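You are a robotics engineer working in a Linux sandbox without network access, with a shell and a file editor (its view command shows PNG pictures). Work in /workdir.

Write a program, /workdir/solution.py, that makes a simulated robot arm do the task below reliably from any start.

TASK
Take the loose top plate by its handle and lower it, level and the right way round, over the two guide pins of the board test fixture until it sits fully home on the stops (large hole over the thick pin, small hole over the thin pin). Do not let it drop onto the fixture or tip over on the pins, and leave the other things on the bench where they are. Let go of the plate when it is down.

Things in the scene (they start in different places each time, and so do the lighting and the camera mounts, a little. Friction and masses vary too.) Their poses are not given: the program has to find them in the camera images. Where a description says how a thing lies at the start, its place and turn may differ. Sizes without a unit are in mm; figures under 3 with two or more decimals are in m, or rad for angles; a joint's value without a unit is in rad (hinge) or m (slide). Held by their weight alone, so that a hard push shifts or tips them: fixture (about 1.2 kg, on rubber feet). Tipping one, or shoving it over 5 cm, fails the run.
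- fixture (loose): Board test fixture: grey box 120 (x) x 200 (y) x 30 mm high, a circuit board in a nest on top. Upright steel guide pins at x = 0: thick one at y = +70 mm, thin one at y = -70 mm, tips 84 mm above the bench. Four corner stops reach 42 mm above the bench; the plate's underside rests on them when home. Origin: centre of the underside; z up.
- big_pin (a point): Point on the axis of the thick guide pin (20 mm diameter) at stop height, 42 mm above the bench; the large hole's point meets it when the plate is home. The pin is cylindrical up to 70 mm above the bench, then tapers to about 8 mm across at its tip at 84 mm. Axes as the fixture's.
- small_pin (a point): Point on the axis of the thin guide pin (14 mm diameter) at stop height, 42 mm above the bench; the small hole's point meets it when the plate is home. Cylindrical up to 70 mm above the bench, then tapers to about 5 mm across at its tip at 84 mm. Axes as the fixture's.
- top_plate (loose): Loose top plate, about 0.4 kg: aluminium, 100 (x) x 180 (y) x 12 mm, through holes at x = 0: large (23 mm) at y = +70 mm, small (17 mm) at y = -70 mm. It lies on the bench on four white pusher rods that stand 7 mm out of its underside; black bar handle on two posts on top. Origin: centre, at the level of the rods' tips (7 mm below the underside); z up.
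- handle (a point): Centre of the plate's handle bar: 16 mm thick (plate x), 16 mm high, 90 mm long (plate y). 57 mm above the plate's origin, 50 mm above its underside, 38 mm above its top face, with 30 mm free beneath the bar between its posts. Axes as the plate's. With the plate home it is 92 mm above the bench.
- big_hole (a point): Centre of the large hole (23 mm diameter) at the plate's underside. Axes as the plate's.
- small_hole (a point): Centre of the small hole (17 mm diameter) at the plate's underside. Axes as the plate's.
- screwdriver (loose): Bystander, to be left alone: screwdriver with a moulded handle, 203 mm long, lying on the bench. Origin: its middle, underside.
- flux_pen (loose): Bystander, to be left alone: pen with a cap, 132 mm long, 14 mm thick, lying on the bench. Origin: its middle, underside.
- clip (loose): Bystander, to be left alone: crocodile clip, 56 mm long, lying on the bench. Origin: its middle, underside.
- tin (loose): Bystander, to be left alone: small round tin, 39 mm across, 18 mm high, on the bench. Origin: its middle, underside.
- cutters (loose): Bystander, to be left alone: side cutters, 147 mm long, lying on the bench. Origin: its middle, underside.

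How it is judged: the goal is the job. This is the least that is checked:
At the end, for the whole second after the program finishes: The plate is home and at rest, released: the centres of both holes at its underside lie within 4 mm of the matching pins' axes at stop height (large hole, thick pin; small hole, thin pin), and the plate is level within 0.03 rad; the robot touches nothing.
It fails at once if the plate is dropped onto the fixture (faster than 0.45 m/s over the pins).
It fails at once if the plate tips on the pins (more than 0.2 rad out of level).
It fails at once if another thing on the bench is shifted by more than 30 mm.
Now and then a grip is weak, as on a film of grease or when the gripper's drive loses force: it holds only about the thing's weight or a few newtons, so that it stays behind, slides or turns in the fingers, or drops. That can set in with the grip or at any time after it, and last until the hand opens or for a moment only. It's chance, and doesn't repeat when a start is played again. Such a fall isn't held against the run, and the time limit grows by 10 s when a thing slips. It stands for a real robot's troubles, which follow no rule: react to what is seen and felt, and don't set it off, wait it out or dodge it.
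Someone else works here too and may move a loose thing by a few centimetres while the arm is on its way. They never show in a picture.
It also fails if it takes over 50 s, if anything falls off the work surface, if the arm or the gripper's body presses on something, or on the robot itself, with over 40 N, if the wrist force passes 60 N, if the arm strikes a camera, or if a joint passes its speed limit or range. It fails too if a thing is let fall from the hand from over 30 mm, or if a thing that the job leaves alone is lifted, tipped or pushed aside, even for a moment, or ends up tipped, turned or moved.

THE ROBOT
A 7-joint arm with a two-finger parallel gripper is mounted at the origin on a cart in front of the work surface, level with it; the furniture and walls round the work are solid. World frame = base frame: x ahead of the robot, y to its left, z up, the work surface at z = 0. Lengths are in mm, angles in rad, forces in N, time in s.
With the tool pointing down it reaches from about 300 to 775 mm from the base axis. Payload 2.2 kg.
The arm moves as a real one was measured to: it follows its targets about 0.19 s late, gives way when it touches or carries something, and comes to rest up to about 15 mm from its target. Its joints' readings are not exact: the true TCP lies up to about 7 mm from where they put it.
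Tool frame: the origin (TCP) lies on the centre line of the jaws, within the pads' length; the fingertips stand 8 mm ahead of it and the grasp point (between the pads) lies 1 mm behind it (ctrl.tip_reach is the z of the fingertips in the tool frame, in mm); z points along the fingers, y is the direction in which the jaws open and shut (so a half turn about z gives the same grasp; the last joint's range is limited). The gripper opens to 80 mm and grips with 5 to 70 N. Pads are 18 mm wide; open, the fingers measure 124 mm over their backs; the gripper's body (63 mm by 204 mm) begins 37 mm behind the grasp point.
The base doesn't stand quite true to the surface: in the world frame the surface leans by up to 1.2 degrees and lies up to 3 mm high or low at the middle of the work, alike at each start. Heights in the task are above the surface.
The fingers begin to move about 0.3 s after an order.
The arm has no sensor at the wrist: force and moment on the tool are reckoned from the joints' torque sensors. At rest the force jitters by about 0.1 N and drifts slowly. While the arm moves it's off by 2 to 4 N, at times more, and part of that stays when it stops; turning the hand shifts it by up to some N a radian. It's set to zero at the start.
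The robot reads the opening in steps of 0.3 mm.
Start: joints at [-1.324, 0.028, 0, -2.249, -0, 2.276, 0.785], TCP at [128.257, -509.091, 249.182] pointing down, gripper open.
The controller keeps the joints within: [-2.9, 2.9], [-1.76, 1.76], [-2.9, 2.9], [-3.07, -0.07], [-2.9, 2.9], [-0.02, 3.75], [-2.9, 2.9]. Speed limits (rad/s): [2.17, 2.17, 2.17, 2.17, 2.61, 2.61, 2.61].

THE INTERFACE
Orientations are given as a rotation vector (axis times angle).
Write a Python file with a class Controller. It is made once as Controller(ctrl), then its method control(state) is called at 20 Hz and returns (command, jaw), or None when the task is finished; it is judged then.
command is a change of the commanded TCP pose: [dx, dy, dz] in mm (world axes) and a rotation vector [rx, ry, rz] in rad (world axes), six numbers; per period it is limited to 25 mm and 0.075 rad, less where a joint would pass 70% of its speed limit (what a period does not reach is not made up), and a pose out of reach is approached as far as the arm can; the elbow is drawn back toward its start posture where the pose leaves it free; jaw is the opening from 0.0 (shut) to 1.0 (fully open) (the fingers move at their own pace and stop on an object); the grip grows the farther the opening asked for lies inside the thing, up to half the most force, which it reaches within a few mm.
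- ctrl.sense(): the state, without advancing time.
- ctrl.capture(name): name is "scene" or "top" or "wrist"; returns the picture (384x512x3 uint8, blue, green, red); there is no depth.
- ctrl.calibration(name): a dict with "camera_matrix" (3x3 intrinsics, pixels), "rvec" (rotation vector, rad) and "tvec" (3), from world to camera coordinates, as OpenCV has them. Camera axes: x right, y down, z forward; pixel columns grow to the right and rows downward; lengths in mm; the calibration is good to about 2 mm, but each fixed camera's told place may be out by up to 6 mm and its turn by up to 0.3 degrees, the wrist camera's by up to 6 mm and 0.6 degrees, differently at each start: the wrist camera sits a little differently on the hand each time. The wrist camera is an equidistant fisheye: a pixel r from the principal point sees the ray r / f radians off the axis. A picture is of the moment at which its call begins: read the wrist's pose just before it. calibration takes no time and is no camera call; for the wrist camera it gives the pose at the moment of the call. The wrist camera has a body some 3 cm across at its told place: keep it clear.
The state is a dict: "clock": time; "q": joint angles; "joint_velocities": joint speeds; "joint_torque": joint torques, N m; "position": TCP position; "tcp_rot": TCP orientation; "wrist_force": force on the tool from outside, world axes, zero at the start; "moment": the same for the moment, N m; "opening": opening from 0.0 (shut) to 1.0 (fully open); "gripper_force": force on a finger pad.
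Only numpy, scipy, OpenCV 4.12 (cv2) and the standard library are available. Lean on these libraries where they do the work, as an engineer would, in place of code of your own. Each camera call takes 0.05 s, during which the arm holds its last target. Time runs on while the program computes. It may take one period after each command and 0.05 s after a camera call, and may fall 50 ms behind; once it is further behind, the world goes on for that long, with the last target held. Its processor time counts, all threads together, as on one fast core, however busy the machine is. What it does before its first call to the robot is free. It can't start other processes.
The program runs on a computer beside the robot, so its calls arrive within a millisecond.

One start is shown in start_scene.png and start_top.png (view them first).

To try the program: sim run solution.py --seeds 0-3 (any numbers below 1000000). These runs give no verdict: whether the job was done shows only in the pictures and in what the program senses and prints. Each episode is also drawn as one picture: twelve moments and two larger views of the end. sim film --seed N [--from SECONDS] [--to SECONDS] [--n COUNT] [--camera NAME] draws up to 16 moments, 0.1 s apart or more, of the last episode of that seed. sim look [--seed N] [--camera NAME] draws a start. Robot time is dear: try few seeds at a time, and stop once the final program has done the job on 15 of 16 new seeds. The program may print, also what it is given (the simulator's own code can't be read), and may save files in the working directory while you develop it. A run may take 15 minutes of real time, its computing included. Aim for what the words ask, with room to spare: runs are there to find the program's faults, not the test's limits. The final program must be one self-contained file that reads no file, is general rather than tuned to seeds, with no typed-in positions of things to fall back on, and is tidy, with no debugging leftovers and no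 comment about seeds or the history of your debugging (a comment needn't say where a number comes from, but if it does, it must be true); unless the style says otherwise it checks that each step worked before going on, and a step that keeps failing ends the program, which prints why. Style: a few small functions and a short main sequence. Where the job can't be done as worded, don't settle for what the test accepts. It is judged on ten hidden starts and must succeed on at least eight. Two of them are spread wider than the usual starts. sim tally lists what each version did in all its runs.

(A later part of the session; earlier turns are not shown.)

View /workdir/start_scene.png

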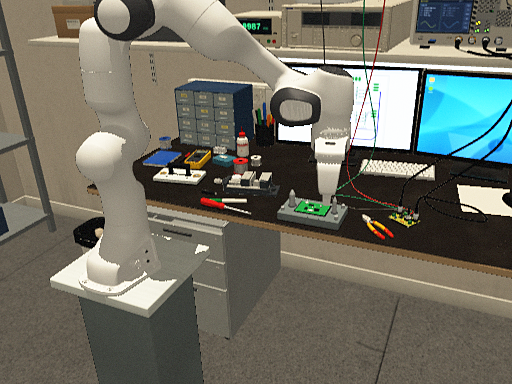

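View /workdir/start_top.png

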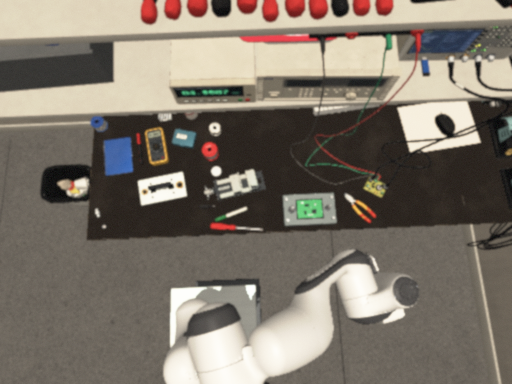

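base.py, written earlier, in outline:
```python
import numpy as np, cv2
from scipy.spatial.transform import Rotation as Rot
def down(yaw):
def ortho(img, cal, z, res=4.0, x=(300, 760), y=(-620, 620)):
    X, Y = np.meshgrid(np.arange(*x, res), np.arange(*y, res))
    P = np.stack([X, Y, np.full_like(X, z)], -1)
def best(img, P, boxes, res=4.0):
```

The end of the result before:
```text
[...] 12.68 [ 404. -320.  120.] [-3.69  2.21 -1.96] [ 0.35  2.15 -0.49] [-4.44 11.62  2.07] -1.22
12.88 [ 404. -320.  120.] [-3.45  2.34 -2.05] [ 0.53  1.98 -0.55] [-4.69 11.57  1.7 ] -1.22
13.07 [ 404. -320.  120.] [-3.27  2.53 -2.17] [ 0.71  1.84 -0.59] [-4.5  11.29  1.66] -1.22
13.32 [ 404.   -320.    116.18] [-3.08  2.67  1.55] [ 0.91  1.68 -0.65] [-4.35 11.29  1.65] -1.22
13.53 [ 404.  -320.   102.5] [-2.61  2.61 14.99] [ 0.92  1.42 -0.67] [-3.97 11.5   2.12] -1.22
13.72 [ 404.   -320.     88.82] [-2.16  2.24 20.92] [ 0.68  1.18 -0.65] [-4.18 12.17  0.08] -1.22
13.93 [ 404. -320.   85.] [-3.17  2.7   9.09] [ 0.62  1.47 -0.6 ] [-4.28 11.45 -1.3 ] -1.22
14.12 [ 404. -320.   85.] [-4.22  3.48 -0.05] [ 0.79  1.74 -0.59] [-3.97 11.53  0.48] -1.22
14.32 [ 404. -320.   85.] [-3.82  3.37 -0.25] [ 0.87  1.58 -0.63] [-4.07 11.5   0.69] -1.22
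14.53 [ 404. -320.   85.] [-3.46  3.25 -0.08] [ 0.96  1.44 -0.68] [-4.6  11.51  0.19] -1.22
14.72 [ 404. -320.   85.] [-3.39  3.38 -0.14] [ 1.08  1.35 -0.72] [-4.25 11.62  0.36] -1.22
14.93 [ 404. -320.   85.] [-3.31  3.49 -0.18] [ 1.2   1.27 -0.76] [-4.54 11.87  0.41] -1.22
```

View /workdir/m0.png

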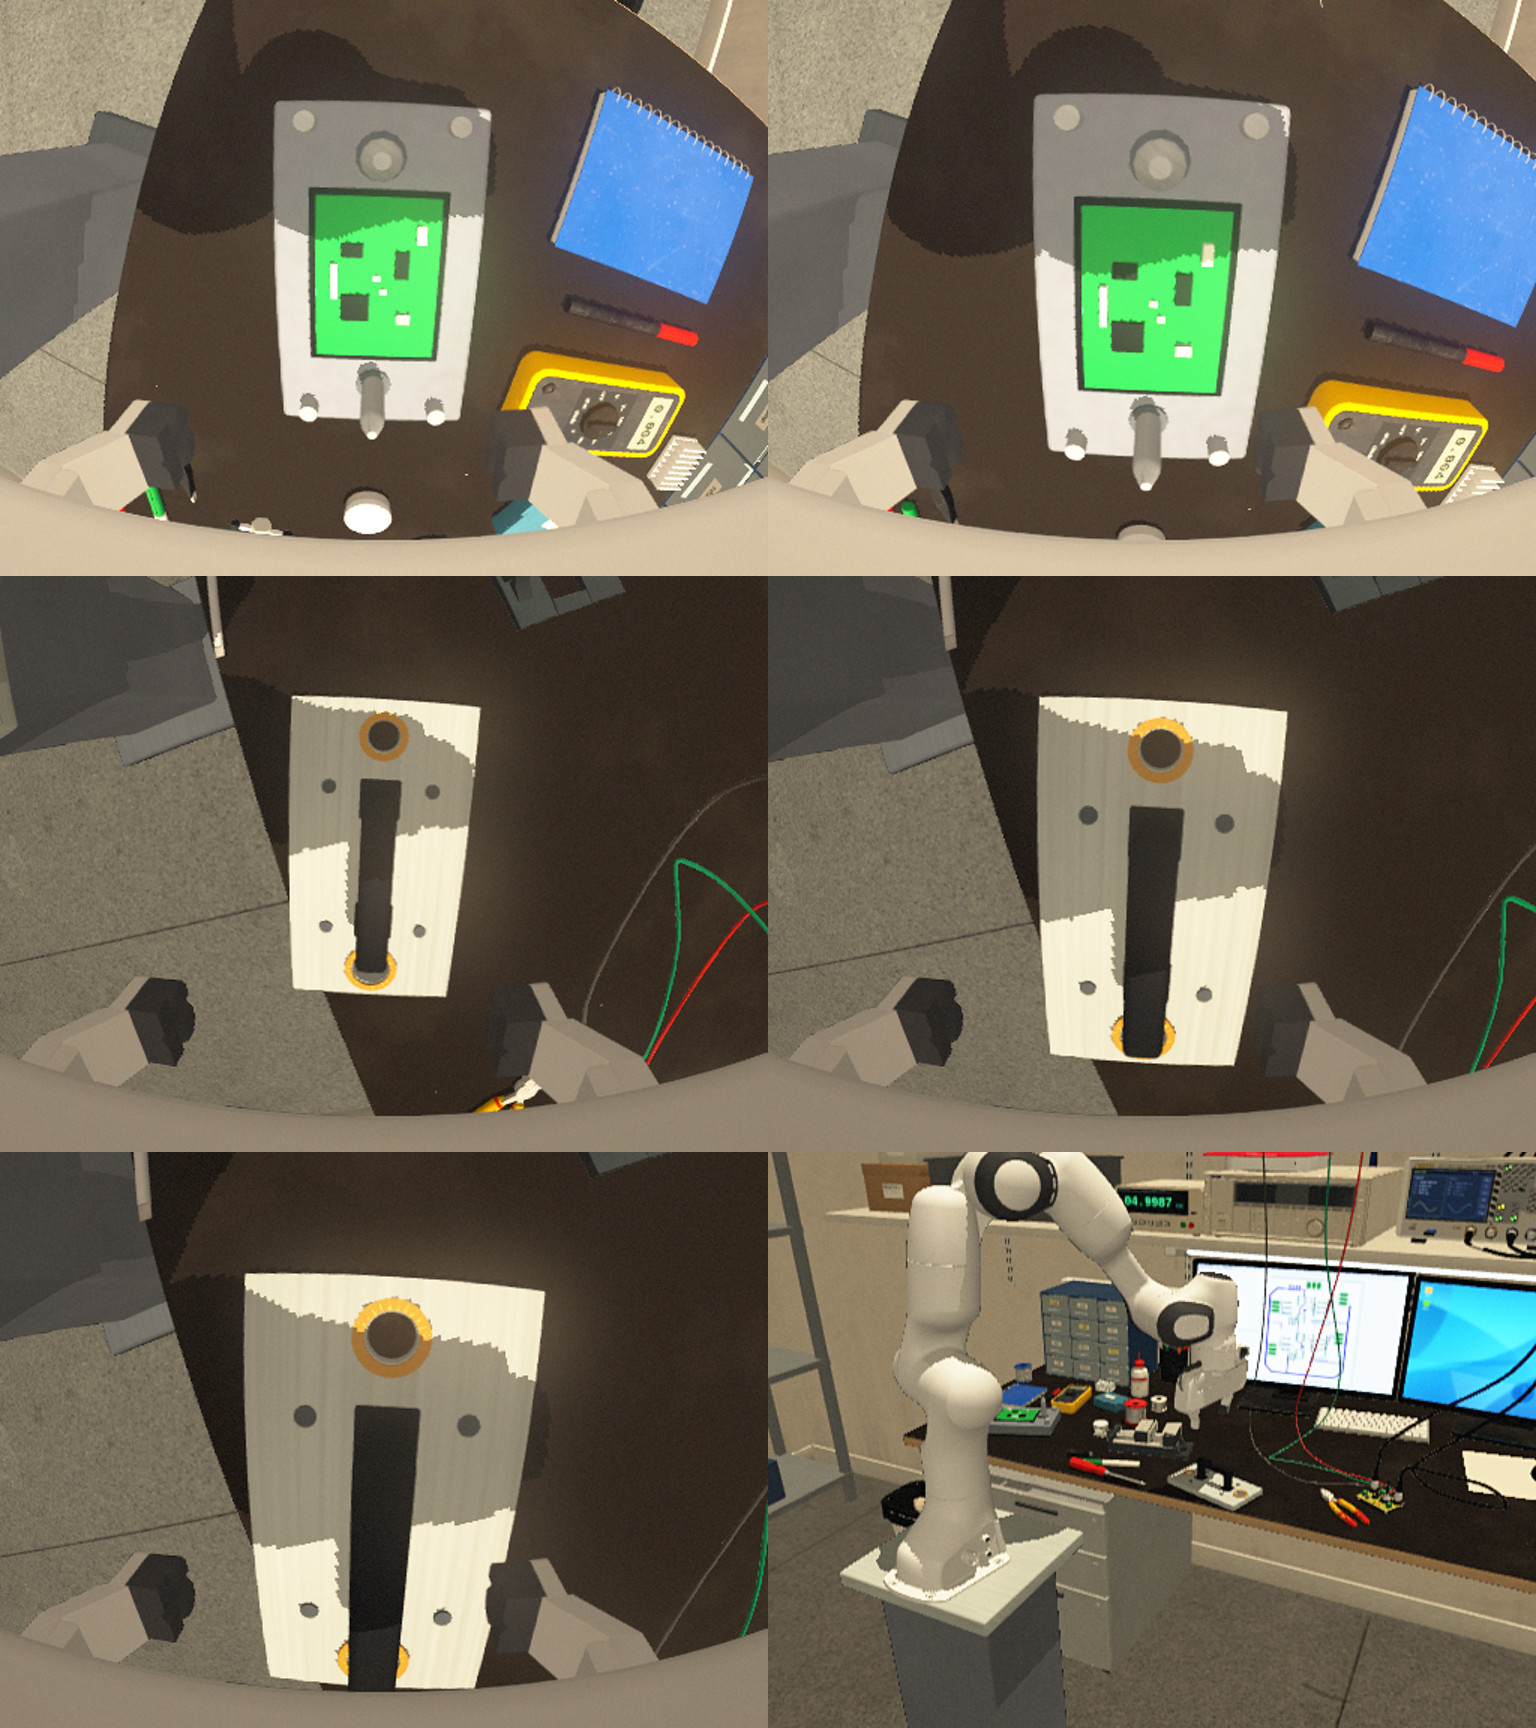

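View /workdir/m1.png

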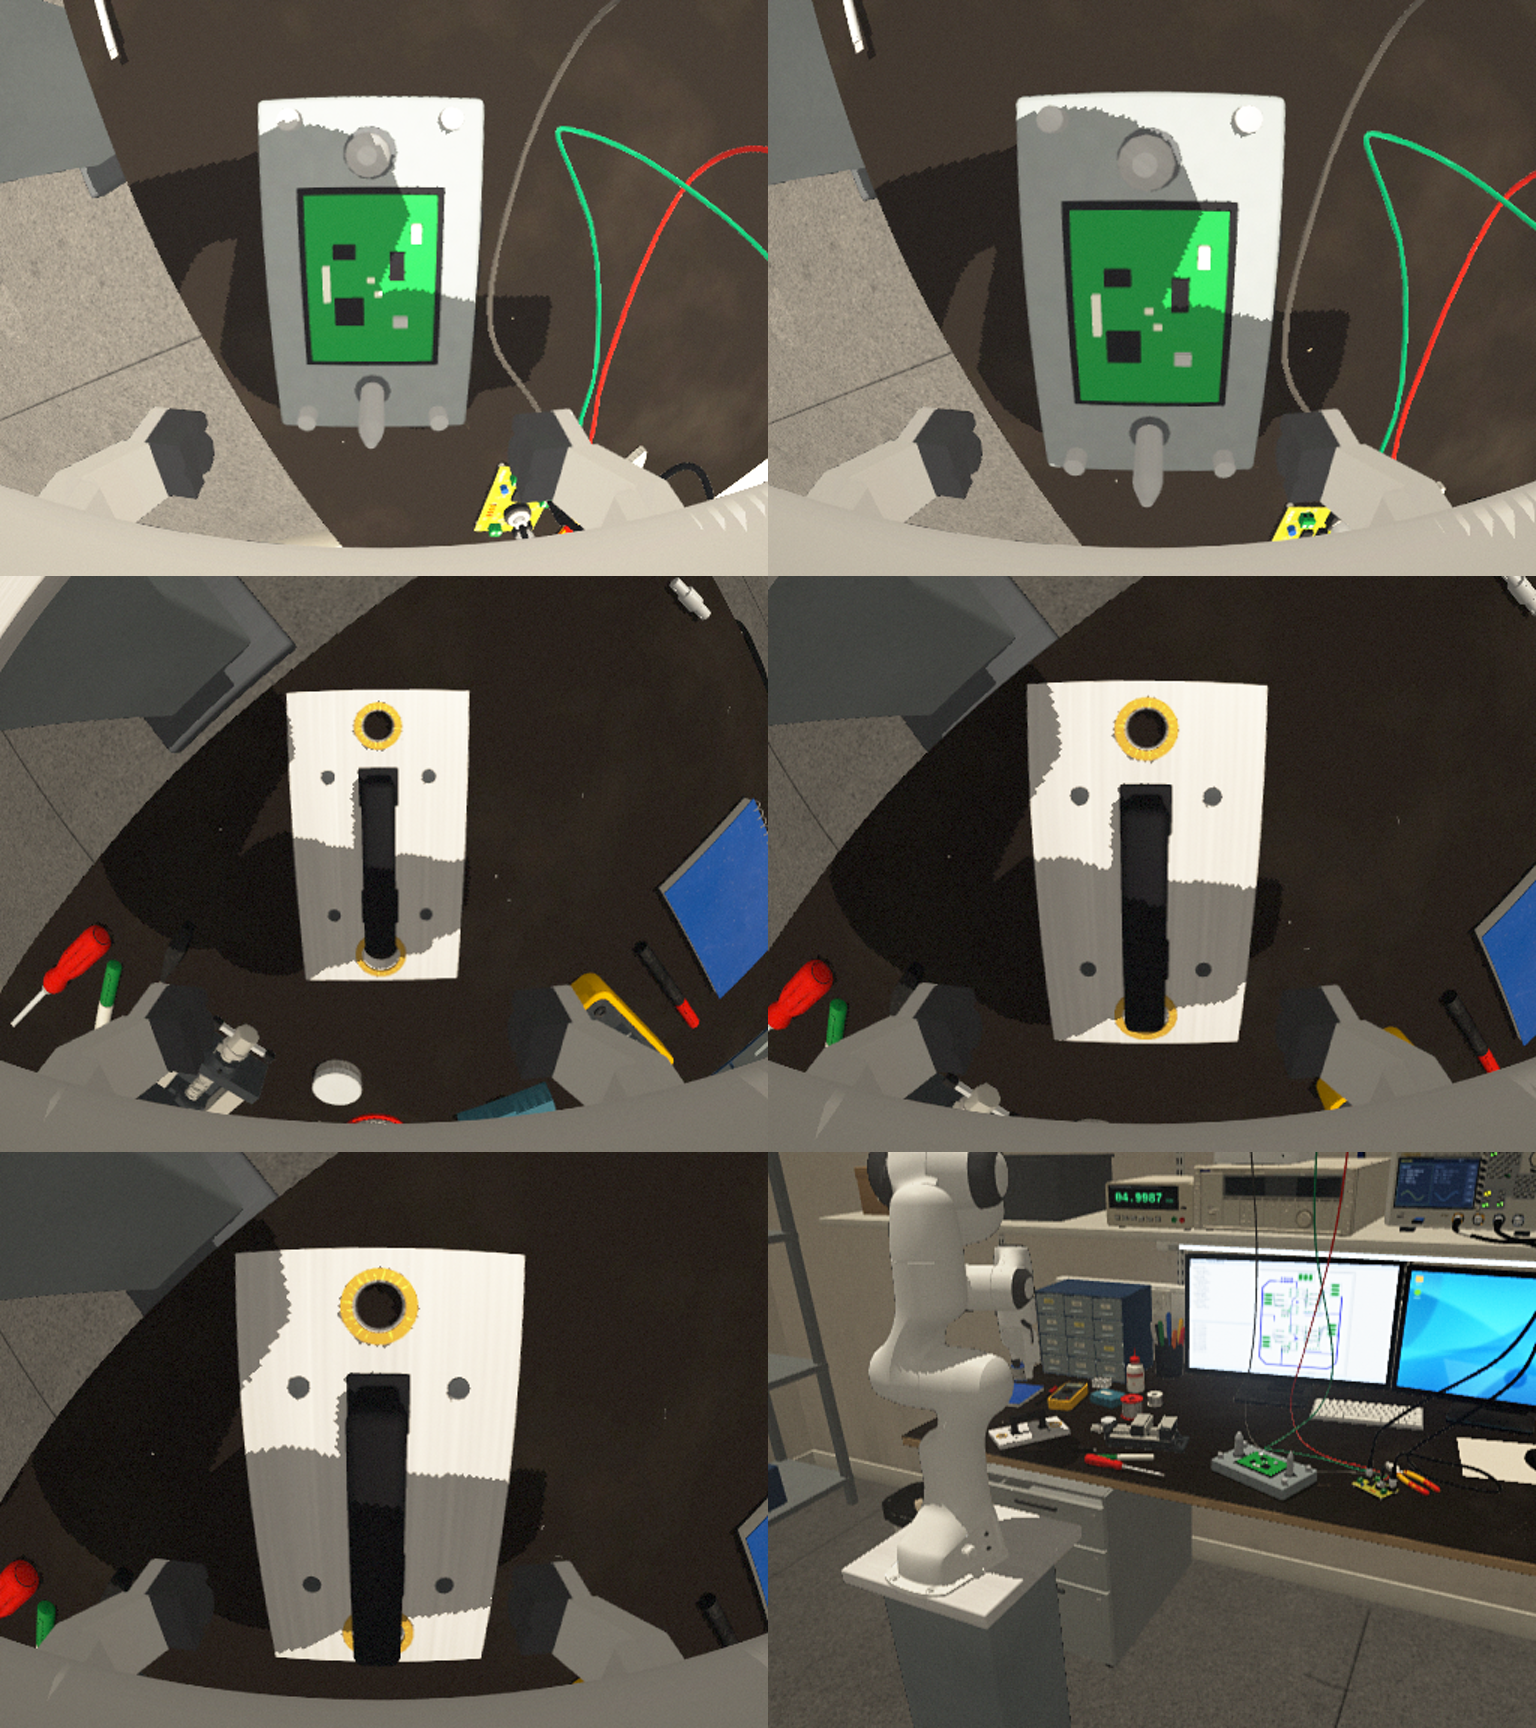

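```bash
cd /workdir; cat > meas.py <<'E'
import pickle,glob,cv2,numpy as np
from scipy.spatial.transform import Rotation as Rot
from scipy.optimize import least_squares
from scipy.ndimage import map_coordinates
from base import *
np.set_printoptions(precision=2,suppress=True,linewidth=150)
def proj(cal,P):
    c=P@Rot.from_rotvec(cal['rvec']).as_matrix().T+cal['tvec'];K=cal['camera_matrix']
    r=np.hypot(c[...,0],c[...,1])+1e-9
    return c[...,:2]*(np.arctan2(r,c[...,2])/r)[...,None]*K[0,0]+K[:2,2]
def rect(hx,hy,z):
    P=[];N=[]
    for s in(-1,1):
        for y in np.arange(-hy+6,hy-5,3):P.append((s*hx,y,z));N.append((s,0,0))
        for x in np.arange(-hx+6,hx-5,3):P.append((x,s*hy,z));N.append((0,s,0))
    return np.array(P,float),np.array(N,float)
def T(x,P): return P@Rot.from_euler('zyx',x[3:]).as_matrix().T+x[:3]
def fit(im,cal,x,P,N):
    g=cv2.GaussianBlur(im.mean(2),(0,0),.7)
    for w in(14,8,4,2,1.5):
        s=np.linspace(-w,w,41);uv=proj(cal,T(x,P[:,None]+N[:,None]*s[:,None]))
        v=map_coordinates(g,[uv[...,1],uv[...,0]],order=3);d=-np.gradient(v,axis=1)/(1 if w<3 else v+20)
        o=uv[np.arange(len(P)),d.argmax(1)]
        t=proj(cal,T(x,P+np.cross(N,[0,0,1])))-proj(cal,T(x,P));n=t[:,::-1]*[1,-1];n/=np.linalg.norm(n,axis=1)[:,None]
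        r=least_squares(lambda x:np.r_[((proj(cal,T(x,P))-o)*n).sum(1),x[4:]*(30 if w>3 else 1)],x,loss='cauchy',f_scale=w/4);x=r.x
    return x,np.median(abs(r.fun))
outs=[]
for f in sorted(glob.glob('data/ex_*')):
    log,pics=pickle.load(open(f,'rb'))
    p,fx=coarse(pics[1][3],pics[1][2]);row=[]
    for i in(3,4,5,8,9):
        n,st,cal,im=pics[i]
        o,h=(fx,(60,100,30)) if i<5 else(p,(50,90,19))
        yaw=o[3] if o[3]<1.6 else o[3]-np.pi
        if i in(3,5): x=np.array([o[1],o[2],0,yaw,0,0])
        x,e=fit(im,cal,x,*rect(*h));print(i,x[:3],x[3:]*100,e)
        if i in(4,8):
            X,Y=np.meshgrid(np.arange(-70,70,.25),np.arange(110,-110,-.25));uv=proj(cal,T(x,np.dstack([X,Y,X*0+h[2]]))).astype('f4')
            r=cv2.remap(im,uv[...,0],uv[...,1],cv2.INTER_CUBIC)
            for a in range(0,880,40):
                for b in range(0,560,40):cv2.circle(r,(b,a),1,(0,0,255),-1)
            row.append(r)
    outs.append(np.hstack(row))
cv2.imwrite('m.png',np.vstack(outs))
# lag model
from scipy.signal import lfilter
for f in sorted(glob.glob('data/ex_*')):
    log,_=pickle.load(open(f,'rb'));t=np.array([l[0]['clock'] for l in log]);tt=np.arange(0,t[-1],.05)
    pos=np.array([np.interp(tt,t,[l[0]['position'][k] for l in log]) for k in range(3)]).T
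    c=np.array([np.interp(tt,t,[l[1][k] for l in log]) for k in range(3)]).T
    res=[]
    for d in range(1,7):
        for a in(.2,.3,.4,.5,.7,1):
            m=lfilter([0]*d+[a],[1,a-1],c-c[0],axis=0)+c[0];res.append((np.std((m-pos)[40:],axis=0).mean().round(2),d,a))
    print(sorted(res)[:4])
E
python3 meas.py
```

View /workdir/m.png

```text
3 [518.12 250.72  -5.83] [34.23  0.01 -2.92] 0.15157840636662098
4 [518.17 250.8   -5.68] [34.31 -0.17 -3.  ] 0.19177607904374688
5 [ 403.44 -334.58    7.3 ] [-32.65   0.81  -2.53] 0.0909065958947475
8 [ 403.72 -334.11    7.02] [-32.58   0.91  -2.5 ] 0.10695404765169933
9 [ 403.87 -333.78    6.82] [-32.57   0.76  -2.47] 0.1169037021094626
3 [ 472.52 -434.18    6.37] [-40.28   2.12  -2.61] 0.0923123657130001
4 [ 473.   -434.19    6.4 ] [-40.21   1.64  -2.98] 0.11562789629382353
5 [467.88 172.92   0.01] [90.77  0.86 -2.85] 0.08837048332613276
8 [467.97 173.54  -0.53] [90.84  0.15 -2.27] 0.10643047827059068
9 [467.94 173.84  -0.73] [90.92  0.41 -2.67] 0.11717354210232593
[(np.float64(3.68), 4, 0.5), (np.float64(3.68), 5, 1), (np.float64(3.81), 3, 0.4), (np.float64(3.91), 4, 0.7)]
[(np.float64(3.57), 5, 1), (np.float64(3.61), 4, 0.5), (np.float64(3.8), 5, 0.7), (np.float64(3.91), 3, 0.3)]
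```

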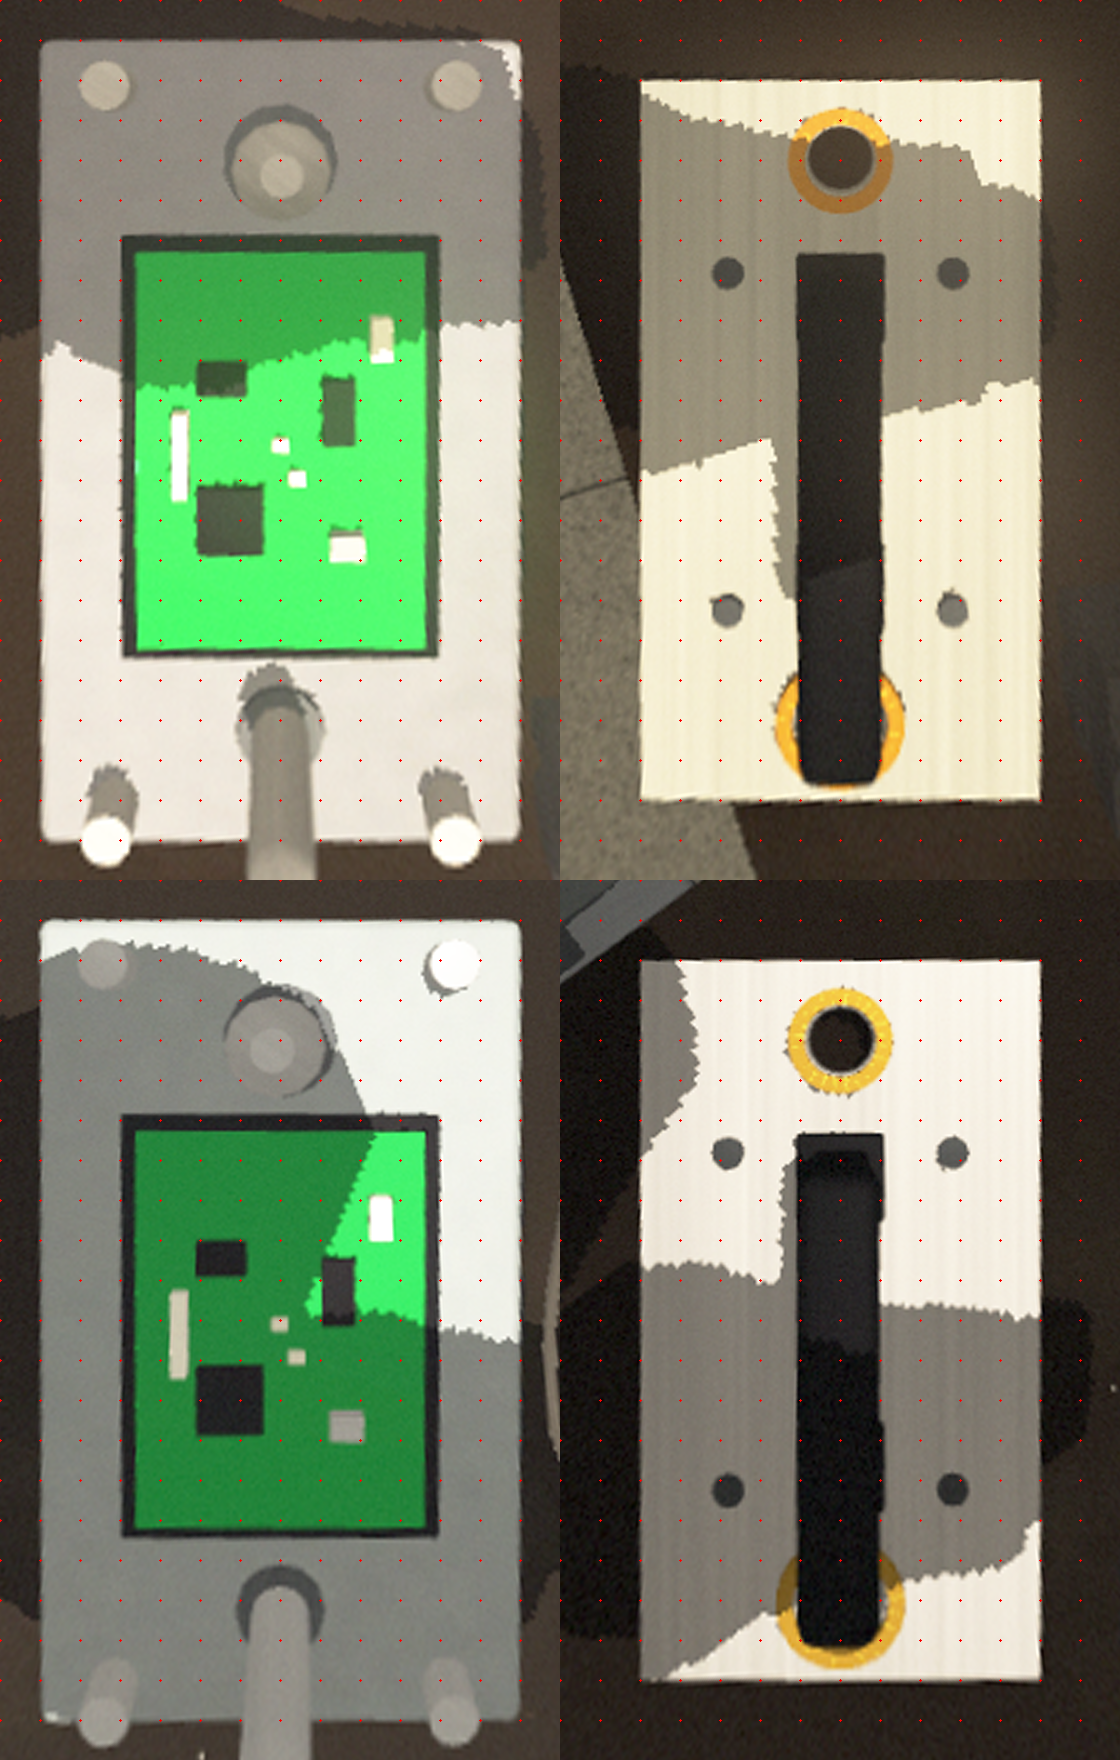

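```bash
cd /workdir; cat > solution.py <<'E'
"""Lower the top plate over the guide pins of the board test fixture.

The top camera finds both things roughly; the wrist camera measures them by fitting
edge models. The held plate and the fixture are measured by the same camera with the
hand at the same turn, so that the errors of its mount and of the joints cancel.
Poses are 4x4 matrices, lengths mm, angles rad, forces N.
"""
from collections import namedtuple

import cv2
import numpy as np
from scipy.optimize import least_squares
from scipy.spatial.transform import Rotation

cv2.setNumThreads(1)

PERIOD = 0.05
LAG = 0.25                            # from a command to the arm getting there
SERVO_GAIN = 0.1                      # share of the tracking error made up per period
WORK_AREA = ((300, 740), (-640, 640))  # x and y ranges that the top camera searches
WRIST_TURN = 2.75                     # how far the last joint is turned by choice
JAW_SPAN = 80
HANDLE_Z = 57                         # bar's centre over the plate's origin
LOOK_Z = 190                          # TCP over a thing's origin, to see all of it
PIN_TIP_Z = 84
HOME_Z = 35                           # plate's origin over the fixture's, when home
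CARRY_Z = 105                         # plate's origin over the bench, when carried
MIN_SUPPORT = 0.6                     # share of a model's edges that must be seen


class StepFailed(Exception):
    """A step did not work; it may be worth starting over."""


# ---------------------------------------------------------------- poses

def pose(xyz=(0, 0, 0), rotvec=(0, 0, 0)):
    T = np.eye(4)
    T[:3, :3] = Rotation.from_rotvec(rotvec).as_matrix()
    T[:3, 3] = xyz
    return T


def apply(T, points):
    return points @ T[:3, :3].T + T[:3, 3]


def between(A, B):
    """Pose B in the frame of pose A."""
    return np.linalg.inv(A) @ B


def gap(A, B):
    """Distance and angle between two poses."""
    D = between(A, B)
    return np.linalg.norm(D[:3, 3]), Rotation.from_matrix(D[:3, :3]).magnitude()


def tilt(T):
    return np.arccos(np.clip(T[2, 2], -1, 1))


def raised(T, height):
    return pose((0, 0, height)) @ T


def levelled(T):
    return pose(T[:3, 3], (0, 0, np.arctan2(T[1, 0], T[0, 0])))


HALF_TURN = pose(rotvec=(0, 0, np.pi))
TOOL_DOWN = pose(rotvec=(np.pi, 0, 0))
# The two tool poses on the handle, in the plate's frame, the pads a little deep.
GRASPS = [pose((0, 0, HANDLE_Z - 2), (0, 0, s * np.pi / 2)) @ TOOL_DOWN for s in (1, -1)]


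def to_polar(T):
    """Tool pose as azimuth, radius, height, last joint's angle, pitch and roll."""
    x, y, z = T[:3, 3]
    yaw, pitch, roll = Rotation.from_matrix((T @ TOOL_DOWN)[:3, :3]).as_euler("ZYX")
    azimuth = np.arctan2(y, x)
    wrist = (azimuth - yaw + np.pi / 4 + np.pi) % (2 * np.pi) - np.pi
    return np.array([azimuth, np.hypot(x, y), z, wrist, pitch, roll])


def from_polar(polar):
    azimuth, radius, z, wrist, pitch, roll = polar
    turn = Rotation.from_euler("ZYX", [azimuth - wrist + np.pi / 4, pitch, roll])
    xyz = (radius * np.cos(azimuth), radius * np.sin(azimuth), z)
    return pose(xyz, turn.as_rotvec()) @ TOOL_DOWN


def wrist_angle(T):
    return to_polar(T)[3]


def difference(A, B):
    """The command that leads from pose B to pose A."""
    turn = Rotation.from_matrix(A[:3, :3] @ B[:3, :3].T).as_rotvec()
    return np.r_[A[:3, 3] - B[:3, 3], turn]


# ---------------------------------------------------------------- models
# An edge is a row: point, outward normal, and the change of colour (blue, green, red)
# met on crossing it inwards.

BRIGHT, DARK = np.full(3, 1 / 3), np.full(3, -1 / 3)
BRASS, GREEN = np.array([-1, 0, 0]), np.array([0, 1, 0])


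def rectangle(centre, half_x, half_y, colour, inset=4, step=4):
    rows = []
    for s in (-1, 1):
        rows += [(s * half_x, y, 0, s, 0, 0) for y in np.arange(inset - half_y, half_y - inset + 1, step)]
        rows += [(x, s * half_y, 0, 0, s, 0) for x in np.arange(inset - half_x, half_x - inset + 1, step)]
    return np.c_[np.add(rows, (*centre, 0, 0, 0)), np.tile(colour, (len(rows), 1))]


def circle(centre, radius, colour, count):
    angles = np.linspace(0, 2 * np.pi, count, endpoint=False)
    normals = np.c_[np.cos(angles), np.sin(angles), np.zeros(count)]
    return np.c_[centre + radius * normals, normals, np.tile(colour, (count, 1))]


# edges: alike after a half turn; marks: tell the ends apart; solids: boxes that hide
# edges; patches: (y, half x, half y, (white, green, brass)) as seen from far above.
Model = namedtuple("Model", "name top edges marks solids patches")

PLATE = Model(
    "plate", 19,
    edges=np.vstack([rectangle((0, 0, 19), 50, 90, BRIGHT)]
                    + [circle((x, y, 19), 4, DARK, 10) for x in (-28, 28) for y in (-42, 42)]),
    marks=np.vstack([circle((0, 70, 19), 16, BRASS, 32), circle((0, -70, 19), 13, BRASS, 32)]),
    solids=[((-11, -48, 19), (11, 48, 67))],
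    patches=[(0, 68, 108, (0, 0, 0)), (0, 50, 90, (1, -2, 0)), (0, 12, 45, (0.3, -2, 0)),
             (70, 14, 14, (0.5, 0, 6)), (-70, 14, 14, (0.5, 0, 6))])
PLATE_SLAB = ((-53, -93, 5), (53, 93, 20))

FIXTURE = Model(
    "fixture", 30,
    edges=np.vstack([rectangle((0, 0, 30), 60, 100, BRIGHT, inset=6),
                     rectangle((0, 0, 36.5), 35, 48, GREEN)]),
    marks=np.vstack([circle((0, 70, 32), 14, DARK, 24), circle((0, -70, 32), 10.5, DARK, 24),
                     rectangle((-12, -16, 38), 8, 8, DARK, inset=2),
                     rectangle((14, 10, 38), 4, 8, DARK, inset=2)]),
    solids=[((-11, 59, 42), (11, 81, 84)), ((-8, -78, 42), (8, -62, 84))],
    patches=[(0, 76, 116, (0, 0, 0)), (0, 60, 100, (1, 0, 0)), (0, 35, 48, (0.4, 3, 0))])


def hand_solids(opening):
    """The gripper's body and fingers as boxes in the tool frame, with a margin."""
    inner, outer = opening / 2 - 5, opening / 2 + 27
    return [((-38, -105, -110), (38, 105, -34)),
            ((-16, inner, -40), (16, outer, 12)), ((-16, -outer, -40), (16, -inner, 12))]


# ---------------------------------------------------------------- vision

class View:
    """One picture, with its camera and the boxes known to block its sight."""

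    def __init__(self, ctrl, camera):
        state, calibration = ctrl.sense(), ctrl.calibration(camera)
        self.image = cv2.GaussianBlur(ctrl.capture(camera).astype(np.float32), (0, 0), 0.7)
        self.fisheye = camera == "wrist"
        self.K = np.asarray(calibration["camera_matrix"])
        self.to_camera = pose(np.ravel(calibration["tvec"]), np.ravel(calibration["rvec"]))
        self.eye = np.linalg.inv(self.to_camera)[:3, 3]
        self.tool = pose(state["position"], state["tcp_rot"])
        self.solids = [(self.tool, box) for box in hand_solids(state["opening"] * JAW_SPAN)]

    def project(self, points):
        c = apply(self.to_camera, points)
        r = np.hypot(c[..., 0], c[..., 1]) + 1e-9
        scale = np.arctan2(r, c[..., 2]) / r if self.fisheye else 1 / c[..., 2]
        return c[..., :2] * scale[..., None] * np.diag(self.K)[:2] + self.K[:2, 2]

    def colours(self, grid):
        return cv2.remap(self.image, self.project(grid).astype(np.float32), None, cv2.INTER_CUBIC)

    def visible(self, points, solids):
        pixels = self.project(points)
        seen = ((pixels > 4) & (pixels < np.array(self.image.shape[1::-1]) - 5)).all(axis=1)
        for frame, box in self.solids + solids:
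            local = np.linalg.inv(frame)
            eye = apply(local, self.eye)
            t = (np.array(box)[:, None] - eye) / (apply(local, points) - eye + 1e-9)
            enter, leave = t.min(axis=0).max(axis=1), t.max(axis=0).min(axis=1)
            seen &= (enter > leave) | (enter > 1) | (leave < 0)
        return seen


def candidates(view, model, area, height, count=3, cell=4.0):
    """The likeliest level poses of a model in an area, up to a half turn."""
    x, y = np.meshgrid(np.arange(*area[0], cell), np.arange(*area[1], cell))
    b, g, r = cv2.split(view.colours(np.dstack([x, y, np.full_like(x, height + model.top)])))
    cues = np.clip([np.minimum(b, np.minimum(g, r)) / 140, (g - np.maximum(b, r)) / 50,
                    (np.minimum(r, g) - b - 25) / 60], 0, 1)
    u, v = np.meshgrid(*[np.arange(-34, 35) * cell] * 2)
    angles, scores = np.linspace(0, np.pi, 24, endpoint=False), []
    for angle in angles:
        across, along = u * np.cos(angle) + v * np.sin(angle), v * np.cos(angle) - u * np.sin(angle)
        template = np.full(u.shape + (3,), np.nan, np.float32)
        for middle, half_x, half_y, values in model.patches:
            template[(abs(across) < half_x) & (abs(along - middle) < half_y)] = values
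        template = np.nan_to_num(template - np.nanmean(template, axis=(0, 1)))
        scores.append(sum(cv2.filter2D(cue, -1, template[..., i]) for i, cue in enumerate(cues)))
    scores, found = np.array(scores), []
    for _ in range(count):
        k, i, j = np.unravel_index(scores.argmax(), scores.shape)
        found.append(pose((x[i, j], y[i, j], height), (0, 0, angles[k])))
        scores[:, np.hypot(x - x[i, j], y - y[i, j]) < 40] = -np.inf
    return found


def match_edges(view, model, edges, T, reach):
    """For the edges in sight: the offset of the best image edge along each normal, NaN if none."""
    edges = edges[view.visible(apply(T, edges[:, :3]), [(T, box) for box in model.solids])]
    if not len(edges):
        return edges, np.empty(0)
    steps = np.linspace(-reach, reach, 31)
    colours = view.colours(apply(T, edges[:, None, :3] + edges[:, None, 3:6] * steps[:, None]))
    profile = np.einsum("nsc,nc->ns", colours, edges[:, 6:])
    slope = -np.gradient(profile, steps, axis=1)
    slope /= (abs(profile) if reach > 3 else abs(profile).mean(axis=1, keepdims=True)) + 30
    best = (slope * (1 - 0.4 * (steps / reach) ** 2)).argmax(axis=1)
    strong = (slope[np.arange(len(edges)), best] > 0.04) & (abs(steps[best]) < reach)
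    return edges, np.where(strong, steps[best], np.nan)


def support(view, model, edges, T):
    """The share of the edges in sight that the picture bears out."""
    _, offsets = match_edges(view, model, edges, T, 2.5)
    return np.sum(abs(offsets) < 0.9) / max(len(offsets), 20)


def fit(view, model, edges, T, reaches=(14, 9, 5, 2.5, 2.5)):
    """Refine a pose, coarse to fine, until the model's edges lie on the picture's."""
    for reach in reaches:
        rows, offsets = match_edges(view, model, edges, T, reach)
        rows, offsets = rows[np.isfinite(offsets)], offsets[np.isfinite(offsets)]
        if len(rows) < 20:
            break
        points, normals = rows[:, :3], rows[:, 3:6]
        seen = view.project(apply(T, points + normals * offsets[:, None]))
        along = view.project(apply(T, points + np.cross(normals, (0, 0, 1)))) - view.project(apply(T, points))
        across = along[:, ::-1] * (1, -1) / np.linalg.norm(along, axis=1, keepdims=True)
        damping = np.array([0.01, 0.01, 0.03, 3, 3, 1]) * reach

        def residuals(step):
            pixels = view.project(apply(T @ pose(step[:3], step[3:]), points))
            return np.r_[((pixels - seen) * across).sum(axis=1), damping * step]

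        step = least_squares(residuals, np.zeros(6), loss="cauchy", f_scale=reach / 5,
                             x_scale=(1, 1, 1, 0.01, 0.01, 0.01), xtol=1e-2, ftol=1e-3, max_nfev=10).x
        T = T @ pose(step[:3], step[3:])
    return T


def track(view, model, guesses, **options):
    """The pose of a thing whose ends are known, from the first guess that works, or None."""
    edges = np.vstack([model.edges, model.marks]) if model is PLATE else model.edges
    for guess in guesses:
        T = fit(view, model, edges, guess, **options)
        if support(view, model, edges, T) > MIN_SUPPORT:
            return T
    return None


def search(view, model, near):
    """Guesses for a thing that is at a pose or has been moved from it."""
    yield near
    area = [(c - 200, c + 200) for c in near[:2, 3]]
    for guess in candidates(view, model, area, near[2, 3]):
        yield guess if guess[:3, 1] @ near[:3, 1] > 0 else guess @ HALF_TURN


def identify(view, model, near):
    """The pose of a thing in full view, with its ends told apart, or None."""
    for guess in search(view, model, near):
        T = fit(view, model, model.edges, guess)
        if support(view, model, model.edges, T) > MIN_SUPPORT:
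            ends = [T, T @ HALF_TURN]
            scores = [support(view, model, model.marks, end) for end in ends]
            if abs(scores[0] - scores[1]) > 0.15:
                return ends[np.argmax(scores)]
    return None


# ---------------------------------------------------------------- arm

class Arm:
    """Motions, as generators that yield one (command, jaw) per period."""

    def __init__(self, ctrl):
        self.ctrl = ctrl
        self.state = ctrl.sense()
        self.jaw = 1.0
        self.target = self.tool
        self.history = [(-np.inf, self.target)]

    @property
    def tool(self):
        return pose(self.state["position"], self.state["tcp_rot"])

    @property
    def opening(self):
        return self.state["opening"] * JAW_SPAN

    @property
    def push(self):
        return self.state["wrist_force"][2]

    def view(self, camera="wrist"):
        return View(self.ctrl, camera)

    def step(self, target, servo=1):
        """Go to a nearby target; on the servoed axes, make up for the arm's tracking error."""
        then = self.state["clock"] - LAG + PERIOD / 2
        due = next(T for time, T in reversed(self.history) if time <= then)
        command = difference(target, self.target) + SERVO_GAIN * np.multiply(servo, difference(due, self.tool))
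        self.target = target
        self.history.append((self.ctrl.sense()["clock"], target))
        yield command, self.jaw
        if self.jaw == 0 and self.opening < 8:
            raise StepFailed("the plate is not in the fingers")

    def path(self, goal, speed):
        """Poses along a smooth arc about the base, at a mean speed."""
        start, end = to_polar(self.target), to_polar(goal)
        turn = max(abs(end - start)[3:].max(), gap(self.target, goal)[1])
        duration = max(gap(self.target, goal)[0] / speed, turn / 0.85) + 0.25
        phases = np.linspace(0, np.pi, int(duration / PERIOD) + 1)[1:]
        return [from_polar(start + (end - start) * (1 - np.cos(phase)) / 2) for phase in phases]

    def move(self, goal, speed=280):
        for target in self.path(goal, speed):
            yield from self.step(target)

    def settle(self, within=3.0, timeout=1.0):
        for _ in range(int(timeout / PERIOD)):
            yield from self.step(self.target)
            distance, angle = gap(self.tool, self.target)
            if distance < within and angle < within / 80 and abs(self.state["joint_velocities"]).max() < within / 30:
                return

    def descend(self, goal, speed, limit=12):
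        """Move down to a goal; stop if something pushes back. Returns whether it got there."""
        rest = self.push
        for target in self.path(goal, speed) + [goal] * int(LAG / PERIOD):
            yield from self.step(target)
            if self.push - rest > limit:
                yield from self.step(self.tool, servo=0)
                return False
        return True

    def set_jaw(self, jaw):
        """Open or shut the fingers and wait until they have stopped."""
        self.jaw, widths = jaw, []
        for _ in range(int(2.5 / PERIOD)):
            yield from self.step(self.target, servo=0)
            widths.append(self.opening)
            if self.opening > 45 if jaw else (len(widths) > 10 and widths[-4] - widths[-1] < 0.4):
                return


# ---------------------------------------------------------------- steps

def look_at(arm, model, near):
    """Measure a thing with the wrist camera from above where it is thought to be."""
    for height in (LOOK_Z, LOOK_Z + 50):
        views = [raised(levelled(near) @ grasp, height - HANDLE_Z) for grasp in GRASPS]
        views = [T for T in views if abs(wrist_angle(T)) < WRIST_TURN]
        yield from arm.move(min(views, key=lambda T: abs(wrist_angle(T) - wrist_angle(arm.target))))
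        yield from arm.settle(within=10)
        found = identify(arm.view(), model, near)
        if found is not None:
            return found
    raise StepFailed(f"the wrist camera does not find the {model.name}")


def choose_grasp(arm, plate, fixture):
    """The grasp with the least turning among those the last joint allows at both places."""
    def cost(grasp):
        now, pick, place = (wrist_angle(T) for T in (arm.target, plate @ grasp, fixture @ grasp))
        excess = max(abs(pick) - WRIST_TURN, 0) + 2 * max(abs(place) - WRIST_TURN + 0.15, 0)
        return excess, abs(pick - now) + abs(place - pick)
    return min(GRASPS, key=cost)


def pick_up(arm, plate, grasp):
    """Close in on the handle, following the plate if it has been moved, and grip it."""
    if abs(wrist_angle(plate @ grasp) - wrist_angle(arm.target)) > 0.8:
        yield from arm.move(raised(plate @ grasp, 90))
    for _ in range(4):
        yield from arm.move(plate @ raised(grasp, 45), speed=160)
        yield from arm.settle()
        view = arm.view()
        aimed, plate = plate, track(view, PLATE, search(view, PLATE, plate))
        if plate is None:
            raise StepFailed("the plate went out of sight")
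        if gap(aimed, plate)[0] > 10:
            continue
        if not (yield from arm.descend(plate @ grasp, speed=70)):
            raise StepFailed("the fingers met something on the way to the handle")
        yield from arm.settle(within=1.5, timeout=0.6)
        view = arm.view()
        aimed, plate = plate, track(view, PLATE, search(view, PLATE, plate))
        if plate is None:
            raise StepFailed("the plate went out of sight")
        if gap(aimed, plate)[0] < 4:
            yield from arm.set_jaw(0.0)
            if abs(arm.opening - 16) > 3:
                raise StepFailed("the fingers did not close on the handle")
            return plate
        yield from arm.move(raised(arm.target, 45), speed=160)
    raise StepFailed("the plate does not stay put")


def find_held(view, held):
    """The plate's pose in the tool frame, given where it was; it may have swung in the fingers."""
    swings = [pose(rotvec=(0, angle, 0)) for angle in (0, 0.15, -0.15, 0.3, -0.3)]
    plate = track(view, PLATE, (view.tool @ swing @ held for swing in swings))
    if plate is None:
        raise StepFailed("the plate is not seen in the hand")
    return between(view.tool, plate)


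def lift(arm, plate, grasp):
    """Lift the plate, checking early on that it comes along. Returns its pose in the tool frame."""
    start, nominal = arm.target, np.linalg.inv(grasp)
    yield from arm.move(raised(start, 20), speed=60)
    yield from arm.settle(within=4)
    held = find_held(arm.view(), nominal)
    if abs(held[2, 3] - nominal[2, 3]) > 4 or tilt(between(nominal, held)) > 0.08:
        raise StepFailed("the plate slipped as it was lifted")
    yield from arm.move(raised(start, CARRY_Z), speed=160)
    return held


def carry(arm, fixture, held):
    """Bring the plate over the pins by way of a place from which the fixture shows beside it."""
    forward = np.sign(held[0, 1])
    beside = [pose((x, -20 * forward, CARRY_Z - 5)) for x in (-75, 75)]
    beside = min(beside, key=lambda T: abs((fixture @ T)[0, 3] - np.mean(WORK_AREA[0])))
    for _ in range(3):
        yield from arm.move(fixture @ beside @ np.linalg.inv(held))
        yield from arm.settle(within=4)
        view = arm.view()
        held = find_held(view, held)
        view.solids.append((view.tool @ held, PLATE_SLAB))
        shifts = [pose((x, y, 0)) for x in (0, -24, 24, -48, 48) for y in (0, -24, 24, -48, 48)]
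        shifts.sort(key=lambda T: np.linalg.norm(T[:3, 3]))
        found = track(view, FIXTURE, (fixture @ shift for shift in shifts))
        if found is None:
            beside = pose((35 * np.sign(beside[0, 3]), 0, 10)) @ beside
            continue
        aimed, fixture = fixture, found
        if gap(aimed, fixture)[0] < 15:
            yield from arm.move(fixture @ pose((0, 0, PIN_TIP_Z + 6)) @ np.linalg.inv(held), speed=120)
            return fixture, held
    raise StepFailed("the fixture is not found beside the held plate")


def lower(arm, fixture, held):
    """Lower the plate along the pins until it meets something. Returns whether it is home."""
    held = find_held(arm.view(), held)
    hand = np.linalg.inv(held)
    height = PIN_TIP_Z
    yield from arm.move(fixture @ pose((0, 0, height)) @ hand, speed=40)
    yield from arm.settle(within=0.8, timeout=1.5)
    rest, tick = arm.push, 0
    while height > HOME_Z - 14 and arm.push - rest < 10:
        height -= 1.5
        tick += 1
        on_pins = between(fixture, arm.tool @ held)[2, 3] < PIN_TIP_Z - 14
        yield from arm.step(fixture @ pose((0, 0, height)) @ hand, servo=0 if on_pins else (1, 1, 0, 1, 1, 1))
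        if tick % 4 == 0:
            view = arm.view()
            plate = track(view, PLATE, [view.tool @ held], reaches=(5, 2.5))
            if plate is not None and tilt(between(fixture, plate)) > 0.07:
                break
    view = arm.view()
    return is_home(view.tool @ find_held(view, held), fixture)


def is_home(plate, fixture):
    offset = between(fixture @ pose((0, 0, HOME_Z)), plate)
    return np.hypot(*offset[:2, 3]) < 8 and abs(offset[2, 3]) < 3.5 and tilt(offset) < 0.035 and offset[1, 1] > 0.99


def let_go(arm):
    yield from arm.set_jaw(1.0)
    yield from arm.move(raised(levelled(arm.target) @ TOOL_DOWN, max(LOOK_Z - arm.target[2, 3], 0)), speed=160)


def run(arm):
    top = arm.view("top")
    plate, fixture = (candidates(top, model, WORK_AREA, 0)[0] for model in (PLATE, FIXTURE))
    fixture = yield from look_at(arm, FIXTURE, fixture)
    plate = yield from look_at(arm, PLATE, plate)
    grasp = choose_grasp(arm, plate, fixture)
    plate = yield from pick_up(arm, plate, grasp)
    held = yield from lift(arm, plate, grasp)
    fixture, held = yield from carry(arm, fixture, held)
    print("home", (yield from lower(arm, fixture, held)))
    yield from let_go(arm)
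    plate = yield from look_at(arm, PLATE, fixture @ pose((0, 0, HOME_Z)))
    print(is_home(plate, fixture), between(fixture, plate)[:3, 3])


class Controller:
    def __init__(self, ctrl):
        self.arm = Arm(ctrl)
        self.steps = run(self.arm)

    def control(self, state):
        self.arm.state = state
        try:
            return next(self.steps, None)
        except StepFailed as failure:
            print("Giving up:", failure)
            return None
E
cat > off.py <<'E'
import pickle,glob,time,sys,cv2,numpy as np
from solution import *
np.set_printoptions(precision=2,suppress=True,linewidth=170)
class Fake:
    def __init__(s,p): s.p=p
    def sense(s): return s.p[1]
    def calibration(s,n): return s.p[2]
    def capture(s,n): return s.p[3]
def V(p): return View(Fake(p),p[0])
def S(T): return None if T is None else np.r_[T[:3,3],Rotation.from_matrix(T[:3,:3]).as_euler('ZYX')*100]
if __name__=='__main__':
  for f in sorted(glob.glob('data/ex_*')):
    log,pics=pickle.load(open(f,'rb'));t=time.time()
    top=V(pics[1]);c={m.name:candidates(top,m,WORK_AREA,0) for m in(PLATE,FIXTURE)};print(time.time()-t,[S(x) for x in c['plate']],S(c['fixture'][0]))
    for i in(3,4,5,8,9):
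        m=FIXTURE if i<5 else PLATE;v=V(pics[i])
        for sh in((0,0,0),(30,-25,0)):
            t=time.time();T=identify(v,m,pose(sh)@c[m.name][0]);print(i,S(T),'%.3f'%(time.time()-t),T is not None and [support(v,m,e,X).round(2) for e,X in((m.edges,T),(m.marks,T),(m.marks,T@HALF_TURN))])
        if i<5:
            for nm,e in(('collar',m.marks[:48]),('chips',m.marks[48:]),('board',m.edges[-78:])):
                r,o=match_edges(v,m,e,T,2.5);print(nm,support(v,m,e,T),support(v,m,e,T@HALF_TURN),o.round(1))
E
python3 off.py
```

```text
1.1795194149017334 [array([ 404.  , -320.  ,    0.  ,  287.98,    0.  ,    0.  ]), array([608.  , 536.  ,   0.  , 143.99,   0.  ,   0.  ]), array([ 428., -640.,    0.,    0.,    0.,    0.])] [512.   264.     0.    39.27   0.     0.  ]
3 [518.02 250.71  -5.99  34.24   1.48  -2.34] 0.123 [np.float64(1.0), np.float64(0.94), np.float64(0.06)]
3 [518.02 250.68  -6.    34.27   1.57  -2.37] 0.491 [np.float64(1.0), np.float64(0.96), np.float64(0.08)]
collar 0.96 0.16666666666666666 [ 0.2 -0.3 -0.2  0.  -0.3  0.2 -0.3  0.   0.7  0.   0.2  0.5 -0.3  1.   0.2 -0.3 -0.2  0.   0.  -0.2  0.5  0.7  0.8  0.5  0.3]
chips 0.9642857142857143 0.0 [ 0.8  0.2  0.2  1.7  0.3  0.2  0.5  0.3 -0.2 -0.3 -0.3 -0.3  0.5  0.7  0.8  0.2  0.7  0.   0.7  0.3  0.3  0.2  0.  -0.2  0.2  0.   0.3  0.5]
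board 1.0 1.0 [ 0.3  0.3  0.3  0.5  0.3  0.3  0.2  0.2  0.2  0.2  0.2  0.   0.3  0.3  0.5  0.   0.5  0.   0.  -0.2 -0.2 -0.2 -0.2 -0.5  0.2  0.   0.  -0.2  0.2 -0.2  0.2  0.2  0.
  0.   0.2  0.2  0.5  0.  -0.5 -0.3  0.2  0.2 -0.3  0.2  0.   0.3  0.2  0.   0.2  0.2  0.3  0.2  0.   0.3  0.2  0.2  0.3  0.3  0.  -0.3  0.2  0.  -0.2 -0.2  0.   0.2
  0.2  0.3  0.3 -0.2  0.2  0.   0.2  0.3 -0.2  0.   0.2  0.2]
4 [518.06 250.94  -5.68  34.37   1.21  -2.34] 0.109 [np.float64(1.0), np.float64(0.91), np.float64(0.0)]
4 [518.06 250.94  -5.71  34.33   1.14  -2.43] 0.432 [np.float64(1.0), np.float64(0.97), np.float64(0.0)]
collar 0.25 0.0 [-0.2 -0.2 -0.3  0.   0. ]
chips 0.9642857142857143 0.0 [ 0.7  0.   0.5  2.2  0.8  0.7  0.5  0.8  0.  -0.2 -0.2 -0.3  0.5  0.7  0.8  0.2  0.5  0.   0.2  0.5  0.8  0.7  0.2  0.  -0.3  0.   0.5  0.5]
board 1.0 1.0 [-0.2  0.   0.  -0.2 -0.2  0.3  0.3  0.3  0.2  0.2  0.3  0.5  0.   0.   0.  -0.2  0.3  0.3 -0.2  0.3  0.3 -0.2 -0.2  0.2  0.  -0.2  0.2  0.3 -0.2  0.   0.   0.2  0.
  0.   0.2 -0.3  0.3  0.2  0.2 -0.2  0.2  0.   0.  -0.2  0.   0.3  0.   0.3  0.   0.3  0.   0.2  0.   0.2 -0.2  0.2 -0.2  0.2 -0.2  0.2 -0.2  0.2 -0.2  0.2  0.   0.
 -0.2  0.   0.   0.   0.2  0.   0.   0.  -0.2  0.   0.2  0.2]
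5 [ 403.39 -334.58    7.53  281.44   -0.08    2.54] 0.097 [np.float64(1.0), np.float64(1.0), np.float64(0.06)]
5 [ 403.37 -334.56    7.47  281.44   -0.38    2.49] 0.442 [np.float64(1.0), np.float64(1.0), np.float64(0.06)]
8 [ 403.68 -334.08    6.96  281.5    -0.28    2.16] 0.103 [np.float64(1.0), np.float64(1.0), np.float64(0.03)]
8 [ 403.66 -334.1     7.04  281.49   -0.21    2.37] 0.446 [np.float64(1.0), np.float64(1.0), np.float64(0.03)]
9 [ 403.75 -333.81    6.92  281.46    0.2     2.63] 0.111 [np.float64(1.0), np.float64(0.97), np.float64(0.03)]
9 [ 403.8  -333.85    6.92  281.53    0.2     2.6 ] 0.455 [np.float64(1.0), np.float64(0.97), np.float64(0.03)]
1.13065767288208 [array([ 500.  , -560.  ,    0.  ,   13.09,    0.  ,    0.  ]), array([468.  , 176.  ,   0.  ,  91.63,   0.  ,   0.  ]), array([616.  , 536.  ,   0.  , 143.99,   0.  ,   0.  ])] [ 480.   -424.      0.    274.89    0.      0.  ]
3 [ 472.61 -434.12    6.18  -40.3     0.67   -3.26] 0.109 [np.float64(1.0), np.float64(0.92), np.float64(0.04)]
3 [ 472.54 -434.12    6.17  -40.36    0.95   -3.21] 0.495 [np.float64(1.0), np.float64(0.96), np.float64(0.06)]
collar 0.9523809523809523 0.08 [-0.2 -0.5 -0.2  0.2  0.  -0.5  0.5  0.2  0.2  0.  -0.7 -0.5 -0.8 -0.3 -0.5 -0.3  0.  -0.2  0.5  1.   0.8]
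chips 0.9642857142857143 0.03571428571428571 [ 0.3  0.2  0.   1.5  0.7  0.8  0.8  0.8 -0.2 -0.2 -0.2  0.   0.   0.   0.2  0.   0.3 -0.3 -0.5  0.2  0.3  0.5 -0.2 -0.2 -0.2 -0.2  0.2  0. ]
board 1.0 1.0 [-0.3  0.3  0.  -0.2  0.3  0.2  0.   0.5  0.2  0.2 -0.2  0.3  0.2  0.  -0.2  0.3  0.2  0.  -0.2  0.5  0.2  0.2  0.   0.  -0.2 -0.2 -0.2 -0.2  0.  -0.2 -0.2  0.  -0.2
 -0.2 -0.2  0.   0.2  0.2  0.2  0.3  0.2  0.2  0.  -0.2  0.3  0.3  0.   0.  -0.2 -0.2  0.3  0.2  0.2  0.3  0.  -0.2  0.3  0.3  0.2  0.2  0.  -0.2  0.   0.  -0.2 -0.2
  0.3  0.3  0.3  0.3  0.3  0.2  0.3  0.3  0.   0.  -0.3  0.2]
4 [ 472.94 -434.03    6.21  -40.27    1.08   -3.22] 0.127 [np.float64(1.0), np.float64(0.94), np.float64(0.06)]
4 [ 472.95 -434.04    6.26  -40.21    1.06   -3.27] 0.440 [np.float64(1.0), np.float64(0.94), np.float64(0.06)]
collar 0.25 0.05 [ 0.2 -0.3  0.  -0.3  0.2  1.7]
chips 0.9642857142857143 0.03571428571428571 [ 0.   0.3  0.3  2.3  0.5  0.5  0.3  0.3  0.   0.   0.   0.   0.2  0.3  0.3  0.3 -0.3  0.2 -0.3  0.3  0.5  0.5  0.  -0.2 -0.2  0.3  0.5 -0.2]
board 1.0 1.0 [-0.3  0.  -0.2  0.2 -0.2 -0.2  0.2 -0.2  0.3  0.2 -0.2  0.3  0.2  0.   0.3  0.2  0.  -0.2  0.2  0.2  0.  -0.2  0.2  0.   0.   0.   0.  -0.2  0.   0.  -0.2  0.2  0.
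 -0.2  0.2  0.  -0.2  0.3  0.2  0.   0.3  0.2  0.   0.   0.2  0.2  0.   0.   0.   0.   0.3  0.   0.   0.   0.   0.   0.   0.2  0.   0. ]
5 None 0.255 False
5 None 0.259 False
8 None 0.258 False
8 None 0.255 False
9 None 0.248 False
9 None 0.251 False
```

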